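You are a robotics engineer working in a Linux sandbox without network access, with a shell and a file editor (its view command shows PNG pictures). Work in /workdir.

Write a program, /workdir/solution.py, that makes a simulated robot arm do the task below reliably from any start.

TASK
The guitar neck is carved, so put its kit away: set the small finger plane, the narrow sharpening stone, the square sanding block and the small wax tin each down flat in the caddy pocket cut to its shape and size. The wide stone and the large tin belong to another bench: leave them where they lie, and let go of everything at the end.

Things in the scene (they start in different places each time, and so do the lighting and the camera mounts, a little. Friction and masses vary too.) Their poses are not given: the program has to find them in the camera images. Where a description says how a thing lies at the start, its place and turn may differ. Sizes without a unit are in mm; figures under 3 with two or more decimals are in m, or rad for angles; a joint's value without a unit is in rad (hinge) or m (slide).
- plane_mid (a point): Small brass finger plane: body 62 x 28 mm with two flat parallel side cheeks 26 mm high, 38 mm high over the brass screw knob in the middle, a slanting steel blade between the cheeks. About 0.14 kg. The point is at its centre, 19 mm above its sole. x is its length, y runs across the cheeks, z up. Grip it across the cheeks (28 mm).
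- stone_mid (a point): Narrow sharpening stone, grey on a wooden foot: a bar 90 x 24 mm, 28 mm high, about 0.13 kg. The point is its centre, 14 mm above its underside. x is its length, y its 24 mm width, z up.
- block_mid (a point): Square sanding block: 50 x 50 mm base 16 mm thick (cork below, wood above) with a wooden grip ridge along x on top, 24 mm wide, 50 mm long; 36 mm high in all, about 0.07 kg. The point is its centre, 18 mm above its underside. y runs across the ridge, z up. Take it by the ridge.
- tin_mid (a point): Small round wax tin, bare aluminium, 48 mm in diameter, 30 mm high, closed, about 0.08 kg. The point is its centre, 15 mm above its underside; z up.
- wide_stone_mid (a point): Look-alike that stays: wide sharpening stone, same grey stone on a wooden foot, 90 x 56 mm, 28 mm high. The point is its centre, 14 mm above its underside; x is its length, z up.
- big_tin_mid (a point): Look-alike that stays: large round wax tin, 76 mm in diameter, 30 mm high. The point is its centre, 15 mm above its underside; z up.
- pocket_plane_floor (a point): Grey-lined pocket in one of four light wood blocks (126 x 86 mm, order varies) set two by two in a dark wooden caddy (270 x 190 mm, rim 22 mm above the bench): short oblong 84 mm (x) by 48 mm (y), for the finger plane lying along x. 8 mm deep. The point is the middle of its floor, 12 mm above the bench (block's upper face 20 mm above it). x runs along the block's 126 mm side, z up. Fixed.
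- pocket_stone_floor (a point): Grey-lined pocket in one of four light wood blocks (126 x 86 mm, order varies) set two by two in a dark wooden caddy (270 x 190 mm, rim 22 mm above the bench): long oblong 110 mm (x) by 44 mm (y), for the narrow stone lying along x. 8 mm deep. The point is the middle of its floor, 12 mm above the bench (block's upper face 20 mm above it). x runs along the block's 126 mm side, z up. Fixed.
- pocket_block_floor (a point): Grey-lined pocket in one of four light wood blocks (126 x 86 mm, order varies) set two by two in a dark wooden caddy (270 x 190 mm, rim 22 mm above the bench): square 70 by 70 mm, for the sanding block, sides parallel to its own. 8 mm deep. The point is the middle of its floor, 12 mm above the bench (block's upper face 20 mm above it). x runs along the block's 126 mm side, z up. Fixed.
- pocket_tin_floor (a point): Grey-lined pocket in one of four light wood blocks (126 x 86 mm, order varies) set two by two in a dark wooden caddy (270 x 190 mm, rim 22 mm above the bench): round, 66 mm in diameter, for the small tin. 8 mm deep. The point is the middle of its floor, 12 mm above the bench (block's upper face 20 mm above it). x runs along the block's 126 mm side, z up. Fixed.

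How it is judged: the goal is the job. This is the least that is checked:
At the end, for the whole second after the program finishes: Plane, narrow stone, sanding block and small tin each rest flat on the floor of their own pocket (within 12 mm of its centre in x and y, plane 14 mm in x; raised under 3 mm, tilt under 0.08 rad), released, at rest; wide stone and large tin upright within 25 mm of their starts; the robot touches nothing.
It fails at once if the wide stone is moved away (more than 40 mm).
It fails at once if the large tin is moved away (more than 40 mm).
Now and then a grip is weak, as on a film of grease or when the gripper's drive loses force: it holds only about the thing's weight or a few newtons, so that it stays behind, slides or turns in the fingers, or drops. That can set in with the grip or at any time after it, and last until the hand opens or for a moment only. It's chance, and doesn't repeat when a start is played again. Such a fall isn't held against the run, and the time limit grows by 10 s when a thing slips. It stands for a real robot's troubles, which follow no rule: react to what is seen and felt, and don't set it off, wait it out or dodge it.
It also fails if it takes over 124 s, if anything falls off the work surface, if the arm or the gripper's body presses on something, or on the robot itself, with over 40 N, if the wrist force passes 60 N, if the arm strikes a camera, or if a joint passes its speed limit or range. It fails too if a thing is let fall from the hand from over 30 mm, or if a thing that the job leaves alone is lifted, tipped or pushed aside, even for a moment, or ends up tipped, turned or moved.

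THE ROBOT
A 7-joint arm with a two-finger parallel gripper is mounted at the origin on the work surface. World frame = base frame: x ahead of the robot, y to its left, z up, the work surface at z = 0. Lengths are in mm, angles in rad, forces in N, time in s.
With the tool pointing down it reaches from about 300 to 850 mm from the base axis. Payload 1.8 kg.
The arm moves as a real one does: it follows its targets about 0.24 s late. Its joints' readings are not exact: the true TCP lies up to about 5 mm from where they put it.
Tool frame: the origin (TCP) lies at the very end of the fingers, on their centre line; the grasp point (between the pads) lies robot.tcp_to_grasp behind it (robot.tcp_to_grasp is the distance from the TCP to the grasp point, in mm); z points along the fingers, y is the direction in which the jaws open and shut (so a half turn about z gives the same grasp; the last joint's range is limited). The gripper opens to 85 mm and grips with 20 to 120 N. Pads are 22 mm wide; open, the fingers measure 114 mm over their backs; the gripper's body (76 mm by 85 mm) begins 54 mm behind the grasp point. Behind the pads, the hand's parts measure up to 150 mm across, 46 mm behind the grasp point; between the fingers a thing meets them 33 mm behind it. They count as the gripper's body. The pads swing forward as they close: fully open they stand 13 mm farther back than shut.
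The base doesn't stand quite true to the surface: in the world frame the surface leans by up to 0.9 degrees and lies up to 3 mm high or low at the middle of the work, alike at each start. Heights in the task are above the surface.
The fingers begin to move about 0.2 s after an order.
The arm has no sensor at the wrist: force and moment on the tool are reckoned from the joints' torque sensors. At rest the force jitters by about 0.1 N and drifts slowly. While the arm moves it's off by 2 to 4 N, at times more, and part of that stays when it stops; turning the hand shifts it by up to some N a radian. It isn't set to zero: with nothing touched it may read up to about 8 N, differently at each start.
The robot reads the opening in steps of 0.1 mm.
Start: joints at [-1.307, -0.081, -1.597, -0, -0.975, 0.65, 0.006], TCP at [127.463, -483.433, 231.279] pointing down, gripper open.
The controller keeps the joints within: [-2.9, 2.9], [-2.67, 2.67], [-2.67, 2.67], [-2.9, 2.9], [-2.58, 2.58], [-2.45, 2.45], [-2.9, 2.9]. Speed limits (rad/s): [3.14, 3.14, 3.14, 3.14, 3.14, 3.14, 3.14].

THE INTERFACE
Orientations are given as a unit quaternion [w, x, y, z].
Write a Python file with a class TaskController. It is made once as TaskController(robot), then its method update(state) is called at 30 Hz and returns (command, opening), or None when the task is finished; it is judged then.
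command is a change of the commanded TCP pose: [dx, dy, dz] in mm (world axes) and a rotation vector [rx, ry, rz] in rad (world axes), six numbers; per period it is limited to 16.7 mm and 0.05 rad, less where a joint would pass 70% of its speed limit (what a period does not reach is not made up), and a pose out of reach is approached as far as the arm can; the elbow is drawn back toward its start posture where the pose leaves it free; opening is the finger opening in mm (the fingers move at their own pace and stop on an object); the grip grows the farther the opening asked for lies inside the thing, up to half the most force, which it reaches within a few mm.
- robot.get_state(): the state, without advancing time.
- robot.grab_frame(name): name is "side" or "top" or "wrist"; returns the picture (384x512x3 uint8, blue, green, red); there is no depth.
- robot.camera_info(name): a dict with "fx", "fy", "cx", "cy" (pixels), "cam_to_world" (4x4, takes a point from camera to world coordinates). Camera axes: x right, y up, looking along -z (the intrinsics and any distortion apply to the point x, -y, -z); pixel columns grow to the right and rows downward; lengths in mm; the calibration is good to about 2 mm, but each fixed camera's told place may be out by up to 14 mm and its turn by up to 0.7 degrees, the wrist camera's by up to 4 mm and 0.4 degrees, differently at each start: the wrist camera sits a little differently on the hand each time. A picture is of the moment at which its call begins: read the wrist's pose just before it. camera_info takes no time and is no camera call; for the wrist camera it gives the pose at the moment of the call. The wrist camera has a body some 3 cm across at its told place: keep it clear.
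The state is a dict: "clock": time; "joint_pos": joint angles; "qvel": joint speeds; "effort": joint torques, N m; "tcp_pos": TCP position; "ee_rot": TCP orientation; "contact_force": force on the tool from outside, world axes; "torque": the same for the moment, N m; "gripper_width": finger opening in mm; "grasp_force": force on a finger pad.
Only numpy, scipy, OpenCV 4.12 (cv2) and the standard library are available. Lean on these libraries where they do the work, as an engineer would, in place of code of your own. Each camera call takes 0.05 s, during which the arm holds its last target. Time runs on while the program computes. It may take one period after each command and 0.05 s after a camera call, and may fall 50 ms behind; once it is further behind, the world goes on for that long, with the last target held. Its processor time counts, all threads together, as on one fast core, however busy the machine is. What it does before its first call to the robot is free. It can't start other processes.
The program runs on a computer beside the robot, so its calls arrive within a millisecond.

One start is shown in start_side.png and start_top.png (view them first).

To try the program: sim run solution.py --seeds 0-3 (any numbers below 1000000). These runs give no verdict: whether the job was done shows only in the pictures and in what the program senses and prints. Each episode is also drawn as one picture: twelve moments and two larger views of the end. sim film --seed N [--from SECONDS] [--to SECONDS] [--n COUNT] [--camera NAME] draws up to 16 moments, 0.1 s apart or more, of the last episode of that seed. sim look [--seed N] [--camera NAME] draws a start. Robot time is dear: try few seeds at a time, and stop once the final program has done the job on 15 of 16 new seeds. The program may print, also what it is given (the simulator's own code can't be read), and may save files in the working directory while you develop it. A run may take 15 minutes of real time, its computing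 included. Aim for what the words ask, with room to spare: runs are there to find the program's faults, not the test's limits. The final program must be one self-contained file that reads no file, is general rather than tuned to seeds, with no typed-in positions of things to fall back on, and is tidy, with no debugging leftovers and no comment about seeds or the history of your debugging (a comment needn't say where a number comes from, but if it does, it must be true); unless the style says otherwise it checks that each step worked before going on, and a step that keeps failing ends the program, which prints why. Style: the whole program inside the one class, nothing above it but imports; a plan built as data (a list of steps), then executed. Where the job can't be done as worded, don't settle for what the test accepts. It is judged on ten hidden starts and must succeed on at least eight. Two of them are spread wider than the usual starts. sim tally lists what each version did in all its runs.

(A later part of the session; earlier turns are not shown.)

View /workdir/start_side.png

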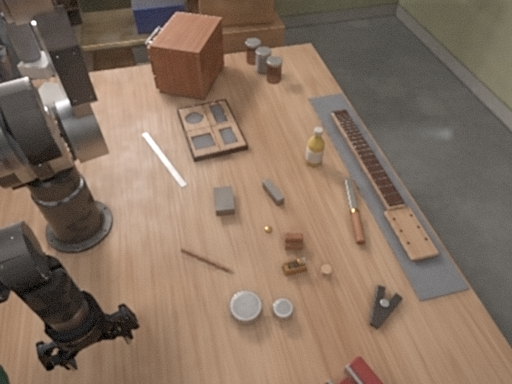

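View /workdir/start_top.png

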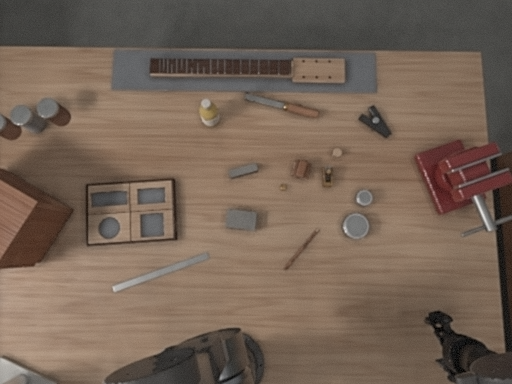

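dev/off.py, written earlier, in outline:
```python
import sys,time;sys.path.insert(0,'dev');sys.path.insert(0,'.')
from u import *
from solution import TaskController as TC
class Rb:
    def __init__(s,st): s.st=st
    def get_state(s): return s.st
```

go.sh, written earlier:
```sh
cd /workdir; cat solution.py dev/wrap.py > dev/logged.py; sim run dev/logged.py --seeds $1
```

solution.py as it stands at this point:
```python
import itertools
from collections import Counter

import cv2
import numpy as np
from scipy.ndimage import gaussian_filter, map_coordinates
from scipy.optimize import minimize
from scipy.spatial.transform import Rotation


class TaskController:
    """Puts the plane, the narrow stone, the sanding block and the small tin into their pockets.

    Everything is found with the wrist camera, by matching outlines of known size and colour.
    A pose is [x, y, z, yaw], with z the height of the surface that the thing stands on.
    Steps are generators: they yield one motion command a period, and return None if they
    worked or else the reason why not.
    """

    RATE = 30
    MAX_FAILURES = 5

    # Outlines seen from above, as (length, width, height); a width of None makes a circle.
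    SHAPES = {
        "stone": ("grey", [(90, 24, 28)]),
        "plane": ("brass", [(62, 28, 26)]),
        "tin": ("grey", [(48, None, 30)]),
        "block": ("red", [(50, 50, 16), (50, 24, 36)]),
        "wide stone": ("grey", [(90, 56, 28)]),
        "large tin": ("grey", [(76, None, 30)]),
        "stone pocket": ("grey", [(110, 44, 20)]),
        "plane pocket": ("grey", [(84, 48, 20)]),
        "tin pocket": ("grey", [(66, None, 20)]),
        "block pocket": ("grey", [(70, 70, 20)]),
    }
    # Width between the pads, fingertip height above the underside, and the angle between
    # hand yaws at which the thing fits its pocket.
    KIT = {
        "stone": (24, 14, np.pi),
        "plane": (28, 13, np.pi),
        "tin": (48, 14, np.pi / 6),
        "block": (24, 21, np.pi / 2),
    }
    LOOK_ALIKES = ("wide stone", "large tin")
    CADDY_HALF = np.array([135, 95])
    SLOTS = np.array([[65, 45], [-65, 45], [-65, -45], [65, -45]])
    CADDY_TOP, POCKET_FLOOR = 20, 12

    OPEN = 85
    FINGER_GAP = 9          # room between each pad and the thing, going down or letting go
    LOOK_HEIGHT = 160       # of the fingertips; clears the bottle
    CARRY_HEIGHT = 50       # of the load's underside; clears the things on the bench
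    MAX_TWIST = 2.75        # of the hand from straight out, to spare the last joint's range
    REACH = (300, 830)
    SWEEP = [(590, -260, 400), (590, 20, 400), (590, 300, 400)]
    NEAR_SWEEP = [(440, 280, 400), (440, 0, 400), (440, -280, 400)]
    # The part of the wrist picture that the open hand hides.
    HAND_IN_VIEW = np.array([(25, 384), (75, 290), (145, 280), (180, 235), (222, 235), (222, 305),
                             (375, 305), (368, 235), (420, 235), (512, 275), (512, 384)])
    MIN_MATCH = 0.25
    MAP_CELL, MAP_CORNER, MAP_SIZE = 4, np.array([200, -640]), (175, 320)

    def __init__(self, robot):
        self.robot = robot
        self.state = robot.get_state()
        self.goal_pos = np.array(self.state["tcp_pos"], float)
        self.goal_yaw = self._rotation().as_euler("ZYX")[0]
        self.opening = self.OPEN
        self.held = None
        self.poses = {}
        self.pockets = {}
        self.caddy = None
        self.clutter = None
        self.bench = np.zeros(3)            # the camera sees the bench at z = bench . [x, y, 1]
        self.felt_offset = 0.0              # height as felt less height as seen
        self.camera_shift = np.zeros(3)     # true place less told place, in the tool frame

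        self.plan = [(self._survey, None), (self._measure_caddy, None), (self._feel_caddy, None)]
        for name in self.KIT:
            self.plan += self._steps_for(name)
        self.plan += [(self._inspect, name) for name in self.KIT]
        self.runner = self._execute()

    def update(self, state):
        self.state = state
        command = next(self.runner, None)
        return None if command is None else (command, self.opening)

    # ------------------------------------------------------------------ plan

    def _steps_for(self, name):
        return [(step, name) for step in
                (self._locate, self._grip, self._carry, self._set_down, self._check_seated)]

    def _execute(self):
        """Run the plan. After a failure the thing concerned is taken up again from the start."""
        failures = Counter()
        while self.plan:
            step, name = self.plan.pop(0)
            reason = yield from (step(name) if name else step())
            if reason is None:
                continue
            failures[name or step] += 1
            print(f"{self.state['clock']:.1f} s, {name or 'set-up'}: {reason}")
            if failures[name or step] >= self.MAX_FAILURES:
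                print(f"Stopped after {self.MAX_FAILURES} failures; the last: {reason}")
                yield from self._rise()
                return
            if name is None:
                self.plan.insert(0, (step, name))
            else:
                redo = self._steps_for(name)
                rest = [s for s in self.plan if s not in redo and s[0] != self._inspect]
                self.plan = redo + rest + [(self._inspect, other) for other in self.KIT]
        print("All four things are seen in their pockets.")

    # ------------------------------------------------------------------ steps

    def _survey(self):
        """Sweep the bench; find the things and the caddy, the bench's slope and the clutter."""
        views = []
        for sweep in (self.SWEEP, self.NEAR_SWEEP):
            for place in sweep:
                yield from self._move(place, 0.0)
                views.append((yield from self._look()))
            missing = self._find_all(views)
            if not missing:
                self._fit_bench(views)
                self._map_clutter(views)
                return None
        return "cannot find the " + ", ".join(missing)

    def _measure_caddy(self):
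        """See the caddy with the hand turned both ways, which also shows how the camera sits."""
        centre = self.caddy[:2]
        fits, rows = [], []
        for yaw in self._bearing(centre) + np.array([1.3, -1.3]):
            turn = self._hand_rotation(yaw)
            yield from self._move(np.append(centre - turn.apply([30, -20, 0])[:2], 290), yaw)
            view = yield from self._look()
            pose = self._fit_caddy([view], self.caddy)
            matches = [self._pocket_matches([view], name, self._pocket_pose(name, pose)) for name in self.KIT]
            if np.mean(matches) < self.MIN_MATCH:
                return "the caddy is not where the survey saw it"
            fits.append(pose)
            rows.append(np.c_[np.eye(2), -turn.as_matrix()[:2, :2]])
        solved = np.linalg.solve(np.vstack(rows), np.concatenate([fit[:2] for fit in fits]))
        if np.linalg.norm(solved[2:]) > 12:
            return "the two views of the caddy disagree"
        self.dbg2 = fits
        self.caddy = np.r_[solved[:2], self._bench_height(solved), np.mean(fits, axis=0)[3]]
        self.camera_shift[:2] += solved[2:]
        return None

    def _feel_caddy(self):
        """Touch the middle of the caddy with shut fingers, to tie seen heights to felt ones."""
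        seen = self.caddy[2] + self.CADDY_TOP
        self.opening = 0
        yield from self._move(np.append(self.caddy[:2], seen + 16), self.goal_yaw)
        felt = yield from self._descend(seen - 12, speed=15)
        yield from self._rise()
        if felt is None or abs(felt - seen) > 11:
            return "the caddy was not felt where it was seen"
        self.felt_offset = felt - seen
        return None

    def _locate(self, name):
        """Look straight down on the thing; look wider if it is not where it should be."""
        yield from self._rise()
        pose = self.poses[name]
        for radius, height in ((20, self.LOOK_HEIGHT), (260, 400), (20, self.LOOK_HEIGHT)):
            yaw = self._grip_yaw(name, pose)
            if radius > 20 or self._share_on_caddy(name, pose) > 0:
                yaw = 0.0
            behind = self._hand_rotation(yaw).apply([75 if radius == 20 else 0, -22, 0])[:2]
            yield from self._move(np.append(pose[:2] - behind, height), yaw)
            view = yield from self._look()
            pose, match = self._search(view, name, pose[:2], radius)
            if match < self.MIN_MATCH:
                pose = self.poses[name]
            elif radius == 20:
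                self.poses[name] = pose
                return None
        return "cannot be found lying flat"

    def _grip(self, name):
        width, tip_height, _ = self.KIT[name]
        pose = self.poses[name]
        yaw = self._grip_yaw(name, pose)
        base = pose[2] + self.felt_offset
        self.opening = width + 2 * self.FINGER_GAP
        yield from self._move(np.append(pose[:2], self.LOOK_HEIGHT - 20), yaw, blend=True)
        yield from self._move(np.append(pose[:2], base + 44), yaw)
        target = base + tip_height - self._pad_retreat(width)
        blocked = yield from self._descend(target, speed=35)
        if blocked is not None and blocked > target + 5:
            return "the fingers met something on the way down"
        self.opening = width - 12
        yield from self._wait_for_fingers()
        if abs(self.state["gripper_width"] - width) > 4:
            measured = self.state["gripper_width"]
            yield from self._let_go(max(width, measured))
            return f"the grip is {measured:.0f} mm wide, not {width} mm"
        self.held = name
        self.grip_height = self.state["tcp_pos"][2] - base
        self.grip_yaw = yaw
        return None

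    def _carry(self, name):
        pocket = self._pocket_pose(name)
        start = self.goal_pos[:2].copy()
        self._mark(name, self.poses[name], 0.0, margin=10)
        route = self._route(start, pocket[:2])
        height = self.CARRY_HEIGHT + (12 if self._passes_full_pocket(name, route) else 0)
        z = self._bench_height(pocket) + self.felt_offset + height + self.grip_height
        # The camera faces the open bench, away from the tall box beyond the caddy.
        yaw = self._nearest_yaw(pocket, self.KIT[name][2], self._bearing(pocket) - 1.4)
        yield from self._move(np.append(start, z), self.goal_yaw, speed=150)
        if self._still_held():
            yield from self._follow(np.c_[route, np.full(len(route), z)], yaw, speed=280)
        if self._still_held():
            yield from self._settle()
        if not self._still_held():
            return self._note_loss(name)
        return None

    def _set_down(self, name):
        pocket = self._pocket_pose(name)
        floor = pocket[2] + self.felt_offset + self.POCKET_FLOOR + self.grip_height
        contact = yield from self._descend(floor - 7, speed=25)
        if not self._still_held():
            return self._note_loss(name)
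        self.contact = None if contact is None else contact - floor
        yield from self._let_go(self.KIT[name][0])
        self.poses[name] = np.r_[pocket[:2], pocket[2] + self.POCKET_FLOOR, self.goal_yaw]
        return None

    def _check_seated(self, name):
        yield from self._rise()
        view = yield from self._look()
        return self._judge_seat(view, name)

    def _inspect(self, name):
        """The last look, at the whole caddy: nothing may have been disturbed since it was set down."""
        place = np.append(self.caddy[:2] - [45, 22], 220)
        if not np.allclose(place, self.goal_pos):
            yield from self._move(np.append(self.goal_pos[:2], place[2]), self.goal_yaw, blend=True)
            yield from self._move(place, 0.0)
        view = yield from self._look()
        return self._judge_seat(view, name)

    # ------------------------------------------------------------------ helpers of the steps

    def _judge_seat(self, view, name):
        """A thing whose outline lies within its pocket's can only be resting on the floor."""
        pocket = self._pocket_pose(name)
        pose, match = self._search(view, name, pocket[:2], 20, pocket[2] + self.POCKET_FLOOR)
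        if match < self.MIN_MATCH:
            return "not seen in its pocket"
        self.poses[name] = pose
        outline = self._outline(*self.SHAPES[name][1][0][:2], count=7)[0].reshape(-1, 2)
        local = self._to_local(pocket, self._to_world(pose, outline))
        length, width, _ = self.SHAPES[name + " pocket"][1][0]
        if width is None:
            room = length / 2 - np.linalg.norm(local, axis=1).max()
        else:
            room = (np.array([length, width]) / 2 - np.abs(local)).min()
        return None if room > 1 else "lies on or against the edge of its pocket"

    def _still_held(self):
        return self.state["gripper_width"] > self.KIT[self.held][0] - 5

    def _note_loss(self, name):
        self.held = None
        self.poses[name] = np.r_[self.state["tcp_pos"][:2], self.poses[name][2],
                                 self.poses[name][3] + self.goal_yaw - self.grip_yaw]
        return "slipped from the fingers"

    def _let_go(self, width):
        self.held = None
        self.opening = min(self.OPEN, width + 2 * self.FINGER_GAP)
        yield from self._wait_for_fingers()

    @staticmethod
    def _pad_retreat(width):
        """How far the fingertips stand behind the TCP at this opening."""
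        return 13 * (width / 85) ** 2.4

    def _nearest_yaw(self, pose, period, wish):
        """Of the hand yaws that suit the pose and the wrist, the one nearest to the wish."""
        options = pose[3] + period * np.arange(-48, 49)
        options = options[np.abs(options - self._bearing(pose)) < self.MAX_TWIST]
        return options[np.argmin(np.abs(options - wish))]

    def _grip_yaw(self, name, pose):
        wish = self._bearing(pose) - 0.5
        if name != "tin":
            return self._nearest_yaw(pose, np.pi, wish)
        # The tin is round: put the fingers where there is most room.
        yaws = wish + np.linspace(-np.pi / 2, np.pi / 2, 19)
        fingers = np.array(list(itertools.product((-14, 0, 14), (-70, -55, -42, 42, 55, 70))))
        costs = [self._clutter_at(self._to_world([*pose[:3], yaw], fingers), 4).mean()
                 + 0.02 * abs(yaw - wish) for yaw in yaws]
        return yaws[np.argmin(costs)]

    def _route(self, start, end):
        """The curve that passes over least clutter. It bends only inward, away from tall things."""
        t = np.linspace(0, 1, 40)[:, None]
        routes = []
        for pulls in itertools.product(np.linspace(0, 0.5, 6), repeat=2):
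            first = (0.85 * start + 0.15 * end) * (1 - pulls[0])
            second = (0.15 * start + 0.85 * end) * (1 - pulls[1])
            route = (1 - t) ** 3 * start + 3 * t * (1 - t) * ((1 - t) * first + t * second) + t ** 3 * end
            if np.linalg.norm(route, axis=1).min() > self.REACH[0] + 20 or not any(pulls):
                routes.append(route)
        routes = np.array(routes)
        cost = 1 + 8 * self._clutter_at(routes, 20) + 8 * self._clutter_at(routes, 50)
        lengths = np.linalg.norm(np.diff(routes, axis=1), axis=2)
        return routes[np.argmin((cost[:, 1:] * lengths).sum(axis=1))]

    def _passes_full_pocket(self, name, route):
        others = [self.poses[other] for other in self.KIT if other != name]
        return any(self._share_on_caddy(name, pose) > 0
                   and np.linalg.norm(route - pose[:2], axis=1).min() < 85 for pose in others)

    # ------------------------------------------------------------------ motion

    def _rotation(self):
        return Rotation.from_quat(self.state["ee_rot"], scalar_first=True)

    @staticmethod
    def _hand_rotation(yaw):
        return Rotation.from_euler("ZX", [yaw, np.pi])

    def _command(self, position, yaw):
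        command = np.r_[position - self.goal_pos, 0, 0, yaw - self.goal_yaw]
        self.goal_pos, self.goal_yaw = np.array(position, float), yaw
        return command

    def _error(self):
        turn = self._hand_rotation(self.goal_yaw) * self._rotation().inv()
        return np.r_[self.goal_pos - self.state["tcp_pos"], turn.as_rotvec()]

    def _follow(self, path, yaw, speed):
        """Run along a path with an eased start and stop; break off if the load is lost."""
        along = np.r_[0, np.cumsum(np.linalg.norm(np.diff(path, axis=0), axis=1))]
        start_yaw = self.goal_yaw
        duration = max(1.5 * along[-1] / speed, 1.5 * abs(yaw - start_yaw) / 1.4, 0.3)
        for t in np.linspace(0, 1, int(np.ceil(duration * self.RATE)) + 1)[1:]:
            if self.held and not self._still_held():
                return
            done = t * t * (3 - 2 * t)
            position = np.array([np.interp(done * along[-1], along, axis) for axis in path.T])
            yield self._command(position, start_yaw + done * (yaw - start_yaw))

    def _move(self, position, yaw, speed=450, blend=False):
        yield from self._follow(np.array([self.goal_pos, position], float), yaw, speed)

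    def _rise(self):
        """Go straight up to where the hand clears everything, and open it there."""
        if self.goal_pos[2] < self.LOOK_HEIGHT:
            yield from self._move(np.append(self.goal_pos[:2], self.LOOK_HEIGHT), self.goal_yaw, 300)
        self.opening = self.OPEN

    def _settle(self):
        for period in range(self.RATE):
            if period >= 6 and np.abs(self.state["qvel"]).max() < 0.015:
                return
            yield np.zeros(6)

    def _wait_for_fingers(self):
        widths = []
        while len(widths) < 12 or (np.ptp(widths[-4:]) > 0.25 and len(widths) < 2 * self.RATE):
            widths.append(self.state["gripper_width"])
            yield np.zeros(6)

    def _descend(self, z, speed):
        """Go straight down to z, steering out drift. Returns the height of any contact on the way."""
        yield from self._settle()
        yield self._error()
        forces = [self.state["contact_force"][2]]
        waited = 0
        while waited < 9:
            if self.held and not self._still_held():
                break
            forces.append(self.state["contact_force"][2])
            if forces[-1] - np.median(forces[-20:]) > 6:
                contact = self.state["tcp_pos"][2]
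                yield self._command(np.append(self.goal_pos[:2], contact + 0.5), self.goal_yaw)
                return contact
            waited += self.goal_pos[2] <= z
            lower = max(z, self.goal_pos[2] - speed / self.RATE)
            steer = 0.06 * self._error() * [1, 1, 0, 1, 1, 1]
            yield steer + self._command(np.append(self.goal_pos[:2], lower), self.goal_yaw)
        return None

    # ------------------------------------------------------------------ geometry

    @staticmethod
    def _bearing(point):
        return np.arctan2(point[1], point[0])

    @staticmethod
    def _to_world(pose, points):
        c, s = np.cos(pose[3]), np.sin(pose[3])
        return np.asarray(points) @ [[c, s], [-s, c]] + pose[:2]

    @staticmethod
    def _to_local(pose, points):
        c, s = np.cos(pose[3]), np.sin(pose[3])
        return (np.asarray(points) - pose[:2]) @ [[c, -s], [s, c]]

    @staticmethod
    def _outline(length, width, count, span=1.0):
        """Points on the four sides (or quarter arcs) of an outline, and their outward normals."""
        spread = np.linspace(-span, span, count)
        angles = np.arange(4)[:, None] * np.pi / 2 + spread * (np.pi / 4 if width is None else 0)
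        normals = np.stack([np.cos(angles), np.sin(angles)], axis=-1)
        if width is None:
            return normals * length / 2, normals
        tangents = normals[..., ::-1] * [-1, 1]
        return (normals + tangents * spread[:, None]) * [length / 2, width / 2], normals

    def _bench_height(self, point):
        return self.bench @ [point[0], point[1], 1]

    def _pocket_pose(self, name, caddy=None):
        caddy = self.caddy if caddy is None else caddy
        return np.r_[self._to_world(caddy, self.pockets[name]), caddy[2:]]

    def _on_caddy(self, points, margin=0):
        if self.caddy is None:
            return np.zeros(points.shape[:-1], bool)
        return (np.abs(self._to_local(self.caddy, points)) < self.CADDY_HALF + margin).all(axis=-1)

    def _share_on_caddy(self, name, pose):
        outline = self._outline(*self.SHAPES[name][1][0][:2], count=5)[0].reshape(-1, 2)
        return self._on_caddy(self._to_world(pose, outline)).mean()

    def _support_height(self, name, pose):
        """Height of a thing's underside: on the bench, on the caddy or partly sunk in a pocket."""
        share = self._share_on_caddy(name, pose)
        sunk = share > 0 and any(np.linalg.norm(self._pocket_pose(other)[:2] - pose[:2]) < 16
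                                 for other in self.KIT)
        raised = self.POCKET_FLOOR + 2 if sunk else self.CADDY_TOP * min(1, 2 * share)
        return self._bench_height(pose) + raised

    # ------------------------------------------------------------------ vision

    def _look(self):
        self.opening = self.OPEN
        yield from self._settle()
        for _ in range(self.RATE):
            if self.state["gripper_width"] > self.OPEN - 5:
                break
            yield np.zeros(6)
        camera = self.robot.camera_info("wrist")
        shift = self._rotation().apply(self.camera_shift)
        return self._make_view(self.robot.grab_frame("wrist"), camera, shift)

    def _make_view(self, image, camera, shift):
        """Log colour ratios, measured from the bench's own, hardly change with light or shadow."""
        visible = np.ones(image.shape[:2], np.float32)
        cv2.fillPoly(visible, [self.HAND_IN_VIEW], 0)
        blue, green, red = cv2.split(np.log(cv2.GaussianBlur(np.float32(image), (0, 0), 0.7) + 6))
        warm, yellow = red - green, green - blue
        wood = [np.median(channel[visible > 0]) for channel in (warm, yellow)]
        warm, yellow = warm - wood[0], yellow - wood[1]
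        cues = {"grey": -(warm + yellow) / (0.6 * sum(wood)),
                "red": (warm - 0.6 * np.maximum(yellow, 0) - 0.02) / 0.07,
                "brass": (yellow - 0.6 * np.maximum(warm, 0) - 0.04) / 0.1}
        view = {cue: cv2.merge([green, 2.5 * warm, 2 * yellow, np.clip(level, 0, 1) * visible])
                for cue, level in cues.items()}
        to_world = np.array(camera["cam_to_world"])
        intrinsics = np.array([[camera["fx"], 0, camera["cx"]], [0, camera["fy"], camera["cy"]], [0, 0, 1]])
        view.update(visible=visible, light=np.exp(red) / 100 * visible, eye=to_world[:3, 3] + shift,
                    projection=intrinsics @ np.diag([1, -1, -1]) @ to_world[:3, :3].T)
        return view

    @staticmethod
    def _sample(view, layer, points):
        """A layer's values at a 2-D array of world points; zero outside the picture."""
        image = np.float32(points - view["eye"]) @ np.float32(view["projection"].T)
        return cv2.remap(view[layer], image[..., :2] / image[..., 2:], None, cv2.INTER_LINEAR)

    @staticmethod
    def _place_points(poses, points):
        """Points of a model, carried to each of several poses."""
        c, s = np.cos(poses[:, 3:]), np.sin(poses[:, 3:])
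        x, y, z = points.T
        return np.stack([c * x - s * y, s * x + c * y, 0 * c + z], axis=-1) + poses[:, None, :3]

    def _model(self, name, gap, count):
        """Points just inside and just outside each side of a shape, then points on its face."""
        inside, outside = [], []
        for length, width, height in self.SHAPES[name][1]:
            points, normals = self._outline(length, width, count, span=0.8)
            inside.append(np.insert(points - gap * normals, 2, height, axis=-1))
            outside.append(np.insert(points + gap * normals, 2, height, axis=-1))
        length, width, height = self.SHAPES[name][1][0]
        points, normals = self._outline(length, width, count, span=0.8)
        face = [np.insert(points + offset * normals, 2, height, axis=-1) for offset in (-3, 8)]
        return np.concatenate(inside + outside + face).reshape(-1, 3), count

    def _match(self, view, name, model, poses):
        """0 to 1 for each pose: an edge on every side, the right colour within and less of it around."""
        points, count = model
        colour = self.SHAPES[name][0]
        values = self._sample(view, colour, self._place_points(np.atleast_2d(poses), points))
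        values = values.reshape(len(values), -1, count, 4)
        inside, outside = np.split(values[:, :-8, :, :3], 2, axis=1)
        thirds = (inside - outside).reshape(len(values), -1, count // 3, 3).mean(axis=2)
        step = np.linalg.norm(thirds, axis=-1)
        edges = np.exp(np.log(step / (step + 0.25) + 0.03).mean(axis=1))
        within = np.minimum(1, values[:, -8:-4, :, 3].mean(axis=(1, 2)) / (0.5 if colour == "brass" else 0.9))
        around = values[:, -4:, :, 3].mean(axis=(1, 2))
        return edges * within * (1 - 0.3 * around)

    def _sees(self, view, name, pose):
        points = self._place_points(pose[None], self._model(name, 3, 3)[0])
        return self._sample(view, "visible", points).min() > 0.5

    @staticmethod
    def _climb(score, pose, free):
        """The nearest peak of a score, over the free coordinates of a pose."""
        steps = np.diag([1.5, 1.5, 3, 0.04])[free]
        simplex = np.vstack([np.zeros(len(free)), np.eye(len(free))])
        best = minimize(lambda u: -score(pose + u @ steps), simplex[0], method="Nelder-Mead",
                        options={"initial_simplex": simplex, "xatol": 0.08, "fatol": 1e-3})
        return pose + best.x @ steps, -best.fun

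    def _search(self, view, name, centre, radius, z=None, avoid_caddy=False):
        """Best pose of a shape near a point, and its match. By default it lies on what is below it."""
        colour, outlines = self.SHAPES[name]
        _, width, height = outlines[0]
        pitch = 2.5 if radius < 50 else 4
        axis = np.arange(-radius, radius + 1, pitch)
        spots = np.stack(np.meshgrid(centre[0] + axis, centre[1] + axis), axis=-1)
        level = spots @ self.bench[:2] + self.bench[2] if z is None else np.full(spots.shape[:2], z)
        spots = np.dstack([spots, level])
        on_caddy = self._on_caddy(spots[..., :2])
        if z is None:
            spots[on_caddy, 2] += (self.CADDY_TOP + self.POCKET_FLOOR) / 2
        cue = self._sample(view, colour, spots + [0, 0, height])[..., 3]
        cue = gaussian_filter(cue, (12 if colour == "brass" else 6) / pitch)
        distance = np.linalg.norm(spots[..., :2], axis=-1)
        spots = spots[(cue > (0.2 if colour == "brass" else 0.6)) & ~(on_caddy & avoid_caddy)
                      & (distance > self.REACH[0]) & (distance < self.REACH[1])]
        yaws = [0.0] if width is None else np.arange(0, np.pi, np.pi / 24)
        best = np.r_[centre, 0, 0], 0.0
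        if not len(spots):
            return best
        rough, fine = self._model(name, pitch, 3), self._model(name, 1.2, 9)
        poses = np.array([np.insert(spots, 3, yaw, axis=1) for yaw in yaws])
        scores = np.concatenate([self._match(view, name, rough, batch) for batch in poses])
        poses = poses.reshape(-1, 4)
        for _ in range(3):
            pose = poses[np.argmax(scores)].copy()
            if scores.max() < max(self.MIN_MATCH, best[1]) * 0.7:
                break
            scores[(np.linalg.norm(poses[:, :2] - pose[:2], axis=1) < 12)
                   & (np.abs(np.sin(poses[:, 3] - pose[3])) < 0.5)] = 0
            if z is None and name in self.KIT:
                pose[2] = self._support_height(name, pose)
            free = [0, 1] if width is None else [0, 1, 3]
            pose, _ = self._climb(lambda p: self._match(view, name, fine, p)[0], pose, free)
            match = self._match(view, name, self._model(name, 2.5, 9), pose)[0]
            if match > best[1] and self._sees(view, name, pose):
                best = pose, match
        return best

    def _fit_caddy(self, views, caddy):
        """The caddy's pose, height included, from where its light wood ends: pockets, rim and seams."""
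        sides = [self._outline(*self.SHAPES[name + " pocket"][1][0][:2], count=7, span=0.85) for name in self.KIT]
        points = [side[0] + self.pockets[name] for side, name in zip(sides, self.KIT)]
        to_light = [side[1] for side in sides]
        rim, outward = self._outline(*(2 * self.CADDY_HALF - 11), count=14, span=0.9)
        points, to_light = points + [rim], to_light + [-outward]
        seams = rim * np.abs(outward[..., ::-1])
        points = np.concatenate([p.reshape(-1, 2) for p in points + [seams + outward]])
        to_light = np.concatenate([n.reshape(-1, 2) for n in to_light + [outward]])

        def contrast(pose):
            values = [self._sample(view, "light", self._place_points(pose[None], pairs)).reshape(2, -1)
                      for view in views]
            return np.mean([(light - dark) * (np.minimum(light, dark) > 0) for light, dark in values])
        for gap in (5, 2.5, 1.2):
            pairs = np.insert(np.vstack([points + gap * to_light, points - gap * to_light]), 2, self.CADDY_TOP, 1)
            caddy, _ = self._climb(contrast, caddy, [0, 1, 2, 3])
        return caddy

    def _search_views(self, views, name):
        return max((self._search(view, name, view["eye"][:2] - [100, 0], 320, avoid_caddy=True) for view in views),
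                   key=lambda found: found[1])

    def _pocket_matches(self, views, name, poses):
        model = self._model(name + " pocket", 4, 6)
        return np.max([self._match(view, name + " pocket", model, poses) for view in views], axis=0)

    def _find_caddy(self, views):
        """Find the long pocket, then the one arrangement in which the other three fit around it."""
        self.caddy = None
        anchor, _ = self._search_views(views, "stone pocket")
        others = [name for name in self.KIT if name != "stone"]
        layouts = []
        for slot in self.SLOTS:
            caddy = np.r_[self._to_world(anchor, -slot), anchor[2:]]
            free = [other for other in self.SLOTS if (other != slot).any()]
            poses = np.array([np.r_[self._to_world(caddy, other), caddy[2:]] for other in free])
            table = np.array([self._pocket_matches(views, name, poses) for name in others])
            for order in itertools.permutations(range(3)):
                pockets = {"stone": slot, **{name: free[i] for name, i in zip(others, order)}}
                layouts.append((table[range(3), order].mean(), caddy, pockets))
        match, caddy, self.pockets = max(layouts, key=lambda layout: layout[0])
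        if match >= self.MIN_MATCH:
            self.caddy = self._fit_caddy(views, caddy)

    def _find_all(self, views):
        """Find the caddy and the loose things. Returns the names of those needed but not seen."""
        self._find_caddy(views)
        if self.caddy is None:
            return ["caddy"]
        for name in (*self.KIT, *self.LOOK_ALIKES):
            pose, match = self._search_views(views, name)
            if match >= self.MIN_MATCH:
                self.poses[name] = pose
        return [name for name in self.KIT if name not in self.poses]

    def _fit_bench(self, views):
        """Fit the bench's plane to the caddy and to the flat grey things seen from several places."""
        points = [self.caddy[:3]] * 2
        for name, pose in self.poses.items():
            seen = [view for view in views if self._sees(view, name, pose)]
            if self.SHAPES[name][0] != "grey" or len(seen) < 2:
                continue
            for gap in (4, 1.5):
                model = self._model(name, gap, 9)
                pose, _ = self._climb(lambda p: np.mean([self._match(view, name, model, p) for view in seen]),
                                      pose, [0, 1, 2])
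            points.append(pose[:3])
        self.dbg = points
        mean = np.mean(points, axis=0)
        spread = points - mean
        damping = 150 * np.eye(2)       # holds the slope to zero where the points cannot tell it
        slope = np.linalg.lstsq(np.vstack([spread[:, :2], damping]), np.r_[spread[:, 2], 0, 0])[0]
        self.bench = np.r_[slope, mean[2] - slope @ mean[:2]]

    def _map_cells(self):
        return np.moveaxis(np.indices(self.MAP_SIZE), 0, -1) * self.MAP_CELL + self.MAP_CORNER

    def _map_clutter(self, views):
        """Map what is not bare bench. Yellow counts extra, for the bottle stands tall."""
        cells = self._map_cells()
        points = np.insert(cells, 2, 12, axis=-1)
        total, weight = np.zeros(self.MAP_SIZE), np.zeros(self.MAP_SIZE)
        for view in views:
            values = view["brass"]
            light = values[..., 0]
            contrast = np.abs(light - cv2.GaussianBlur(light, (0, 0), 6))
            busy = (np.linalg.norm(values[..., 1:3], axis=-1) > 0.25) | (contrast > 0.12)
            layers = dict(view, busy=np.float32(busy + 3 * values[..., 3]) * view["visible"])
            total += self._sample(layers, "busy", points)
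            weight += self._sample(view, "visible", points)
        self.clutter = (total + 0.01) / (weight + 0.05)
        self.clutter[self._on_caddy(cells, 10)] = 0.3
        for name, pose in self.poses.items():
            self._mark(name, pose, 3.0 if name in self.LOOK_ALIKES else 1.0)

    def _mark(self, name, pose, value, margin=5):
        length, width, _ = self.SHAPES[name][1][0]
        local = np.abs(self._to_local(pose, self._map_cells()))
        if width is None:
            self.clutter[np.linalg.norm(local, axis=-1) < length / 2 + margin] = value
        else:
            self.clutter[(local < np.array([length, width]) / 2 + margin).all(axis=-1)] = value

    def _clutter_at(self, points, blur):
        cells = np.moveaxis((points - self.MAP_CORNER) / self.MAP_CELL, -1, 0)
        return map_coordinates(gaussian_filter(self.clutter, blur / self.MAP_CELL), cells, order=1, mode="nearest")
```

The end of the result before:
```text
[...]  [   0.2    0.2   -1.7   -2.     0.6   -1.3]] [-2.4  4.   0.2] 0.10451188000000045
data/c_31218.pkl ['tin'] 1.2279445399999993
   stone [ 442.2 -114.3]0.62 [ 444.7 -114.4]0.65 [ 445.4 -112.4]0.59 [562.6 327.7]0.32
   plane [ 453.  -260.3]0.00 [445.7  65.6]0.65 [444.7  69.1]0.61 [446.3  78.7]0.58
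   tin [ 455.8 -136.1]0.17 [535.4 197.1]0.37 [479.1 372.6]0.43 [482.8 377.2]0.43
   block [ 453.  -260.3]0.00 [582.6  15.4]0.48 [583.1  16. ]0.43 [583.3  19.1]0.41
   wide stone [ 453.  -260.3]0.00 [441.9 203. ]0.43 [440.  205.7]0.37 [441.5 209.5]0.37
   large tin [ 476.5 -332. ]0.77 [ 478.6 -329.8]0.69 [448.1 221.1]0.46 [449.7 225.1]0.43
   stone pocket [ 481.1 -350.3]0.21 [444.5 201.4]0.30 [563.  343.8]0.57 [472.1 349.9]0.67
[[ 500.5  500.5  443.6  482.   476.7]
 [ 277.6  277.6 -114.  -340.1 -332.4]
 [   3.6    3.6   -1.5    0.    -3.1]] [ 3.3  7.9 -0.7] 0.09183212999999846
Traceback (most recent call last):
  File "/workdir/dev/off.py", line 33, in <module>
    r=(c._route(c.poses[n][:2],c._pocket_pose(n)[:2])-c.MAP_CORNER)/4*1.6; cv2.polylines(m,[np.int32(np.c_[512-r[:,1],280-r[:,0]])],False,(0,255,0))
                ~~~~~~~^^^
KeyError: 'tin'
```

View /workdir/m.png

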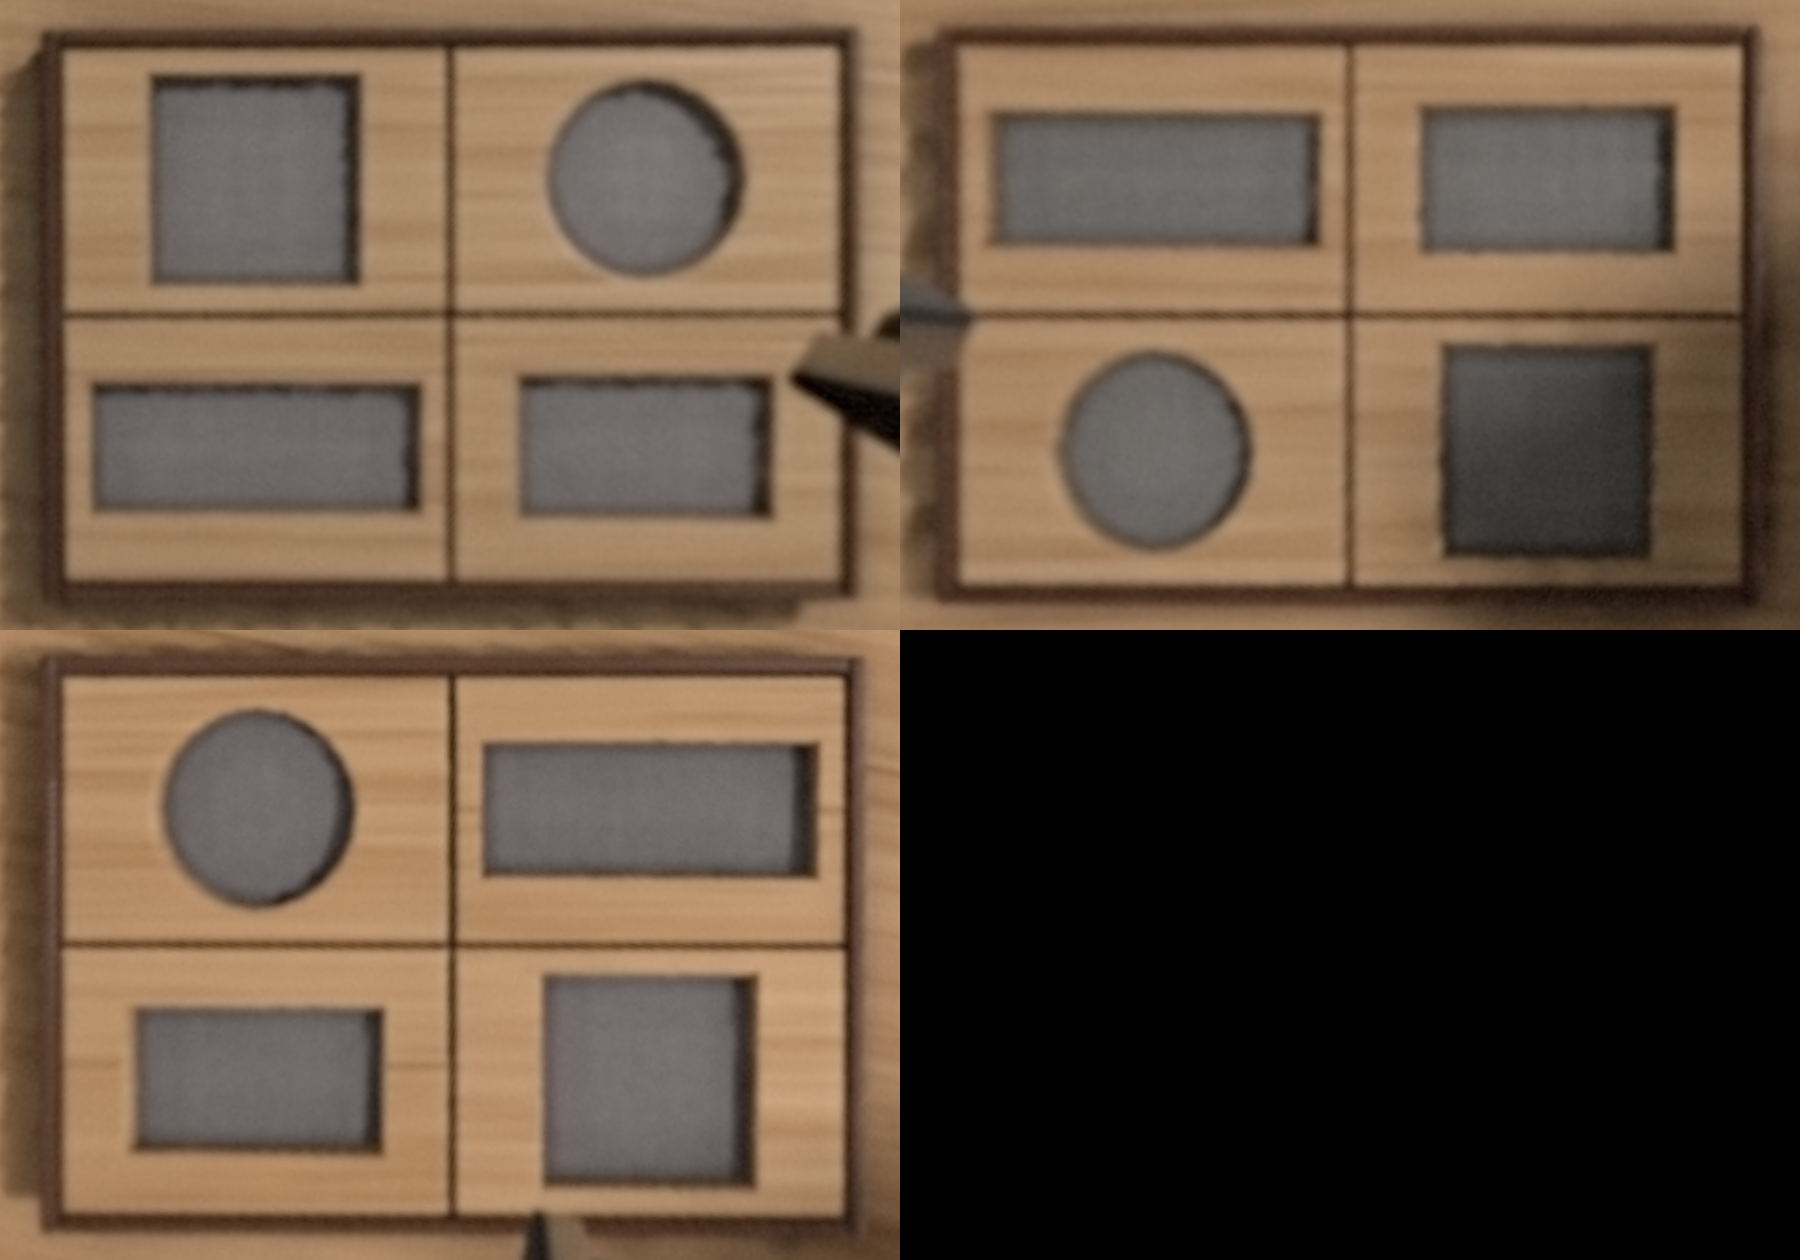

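```bash
cd /workdir; cat > dev/ed.py <<'E'
s=open('/workdir/solution.py').read()
def rep(a,b):
    global s
    assert s.count(a)==1,(s.count(a),a)
    s=s.replace(a,b)
def between(a,b,new):
    global s
    i=s.index(a); j=s.index(b,i); s=s[:i]+new+s[j:]
def save(): open('/workdir/solution.py','w').write(s)
E
cat > dev/e1.py <<'E'
from ed import *
rep('''        for name in (*self.KIT, *self.LOOK_ALIKES):
            pose, match = self._search_views(views, name)
            if match >= self.MIN_MATCH:
''','''        for name in (*self.LOOK_ALIKES, *self.KIT):
            pose, match = self._search_views(views, name)
            if match >= self.MIN_MATCH * (1.7 if self.SHAPES[name][0] == "grey" else 1):
''')
rep('''        self.caddy = None
        anchor''','''        self.caddy, self.poses = None, {}
        anchor''')
rep('''        spots = spots[(cue > (0.2 if colour == "brass" else 0.6)) & ~(on_caddy & avoid_caddy)
                      & (distance > self.REACH[0]) & (distance < self.REACH[1])]
''','''        likely = (cue > (0.2 if colour == "brass" else 0.6)) & ~(on_caddy & avoid_caddy)
        for other in self.poses.keys() & self.LOOK_ALIKES:
            likely &= ~self._covers(other, self.poses[other], spots[..., :2], margin=4)
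        spots = spots[likely & (distance > self.REACH[0]) & (distance < self.REACH[1])]
''')
between('    def _mark(','    def _clutter_at','''    def _mark(self, name, pose, value, margin=5):
        self.clutter[self._covers(name, pose, self._map_cells(), margin)] = value

''')
rep('''    def _on_caddy(''','''    def _covers(self, name, pose, points, margin):
        """Which of the points lie within a shape's outline, grown by the margin."""
        length, width, _ = self.SHAPES[name][1][0]
        local = np.abs(self._to_local(pose, points))
        if width is None:
            return np.linalg.norm(local, axis=-1) < length / 2 + margin
        return (local < np.array([length, width]) / 2 + margin).all(axis=-1)

    def _on_caddy(''')
between('        local = self._to_local(pocket, self._to_world(pose, outline))','    def _still_held','''        if not self._covers(name + " pocket", pocket, self._to_world(pose, outline), margin=-1).all():
            return "lies on or against the edge of its pocket"
        return None

''')
rep('''        self.contact = None if contact is None else contact - floor
''','')
save()
E
python3 dev/e1.py; bash dev/go.sh 3-5
```

```text
seed 3: ran (79.61 s, 0.92 s of it while the program computed)
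  peaks (forces smoothed over 0.04 s; joint_speed as a share of its limit): {'wrist_N': 17.67, 'joint_speed': 0.51}
  printed:
    log 31527 0
    5.9 bench [ 4.6  2.2 -2.2 -0.7] [-4.3  9.2  3.6]
    16.2 shift [1.2 1.2 0. ] caddy [476.7 316.9   4.5   1.6] felt -0.4
    29.5 stone contact -4.1 off [0.1 0.1] match 0.71 / 0.58
    45.8 plane contact -0.3 off [ 2.1 -1. ] match 0.65 / 0.73
    58.8 tin contact -2.7 off [ 0.2 -1. ] match 0.70 / 0.68
      68.8 weak _carry block 9.8 w 23.8 [ 347.9 -265.5   84.8]
    76.3 block contact 1.8 off [ 0.2 -2.5] match 0.60 / 0.63
    All four things are seen in their pockets.
seed 4: ran (71.63 s, 0.98 s of it while the program computed)
  peaks (forces smoothed over 0.04 s; joint_speed as a share of its limit): {'wrist_N': 13.58, 'joint_speed': 0.57}
  printed:
    log 28745 0
    5.8 bench [-1.7 -4.6 -7.8 -5.9 -6. ] [ 1.8  9.3 -5. ]
    15.5 shift [0.7 1.  0. ] caddy [528.1 181.1  -2.3   1.4] felt 5.7
    25.8 stone contact -0.9 off [1.1 0.3] match 0.68 / 0.60
    36.9 plane contact -2.6 off [-3.7 -0.9] match 0.58 / 0.72
    50.6 tin contact -2.0 off [ 0.9 -0.6] match 0.76 / 0.68
    66.8 block contact 0.4 off [-1.9  0.4] match 0.50 / 0.45
    All four things are seen in their pockets.
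seed 5: ran (70.83 s, 2.2 s of it while the program computed)
  peaks (forces smoothed over 0.04 s; joint_speed as a share of its limit): {'wrist_N': 21.41, 'joint_speed': 0.56}
  printed:
    log 29888 0
    10.4 bench [-1.3 -4.  -5.2 -4.  -4.2] [-1.   6.4 -2.3]
    21.2 shift [-2.  -0.9  0. ] caddy [493.7 181.7  -1.6   1.5] felt 4.8
    31.5 stone contact -1.2 off [ 1.5 -1.5] match 0.67 / 0.64
    43.5 plane contact 0.6 off [-1.4 -0.8] match 0.63 / 0.82
    55.8 tin contact -0.2 off [ 0.9 -1.5] match 0.73 / 0.69
    66.0 block contact -1.7 off [ 1.  -2.2] match 0.49 / 0.61
    All four things are seen in their pockets.
seed 3 drawn, picture: /workdir/pics/film_12_3.png
seed 4 drawn, picture: /workdir/pics/film_12_4.png
seed 5 drawn, picture: /workdir/pics/film_12_5.png
3 run
```

```bash
cd /workdir; cat > dev/rv.py <<'E'
from off import *
def load(f):
    o=[]
    with open(f,'rb') as h:
        while 1:
            try:o.append(pickle.load(h))
            except Exception: return o
def ctl(s):
    c=TC(Rb(s['st'])); c.bench=s['bench'];c.caddy=s['caddy'];c.pockets=s['pockets'];c.poses=dict(s['poses']);c.camera_shift=s['shift']
    return c,c._make_view(s['img'],s['info'],c._rotation().apply(s['shift']))
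def crop(c,v,s,n,p,k=3,h=62,show=True):
    im=cv2.resize(s['img'],None,fx=k,fy=k,interpolation=cv2.INTER_CUBIC)
    if show: draw(c,im,v,n,p,k=k)
    q=v['projection']@(p[:3]+[0,0,25]-v['eye']); return cv2.getRectSubPix(im,(2*h*k,2*h*k),tuple(map(float,q[:2]/q[2]*k)))
def grid(ims,n):
    ims=ims+[ims[0]*0]*(-len(ims)%n); return np.vstack([np.hstack(ims[i:i+n]) for i in range(0,len(ims),n)])
if __name__=='__main__':
    ims=[]
    for f in sys.argv[1:]:
        for e in load(f):
            if e['k']=='shot': s=e
            if e['k']=='fit' and s['tag'].split()[0] in('_locate','_check_seated'):
                c,v=ctl(s); im=crop(c,v,s,e['name'],e['pose'],2); cv2.putText(im,'%s %.2f t%.0f'%(s['tag'][1:6],e['match'],s['st']['clock']),(3,14),0,.5,(255,255,255)); ims.append(im)
    cv2.imwrite('m.png',grid(ims,8))
E
python3 dev/rv.py data/r_*
```

View /workdir/m.png

View /workdir/pics/film_12_3.png

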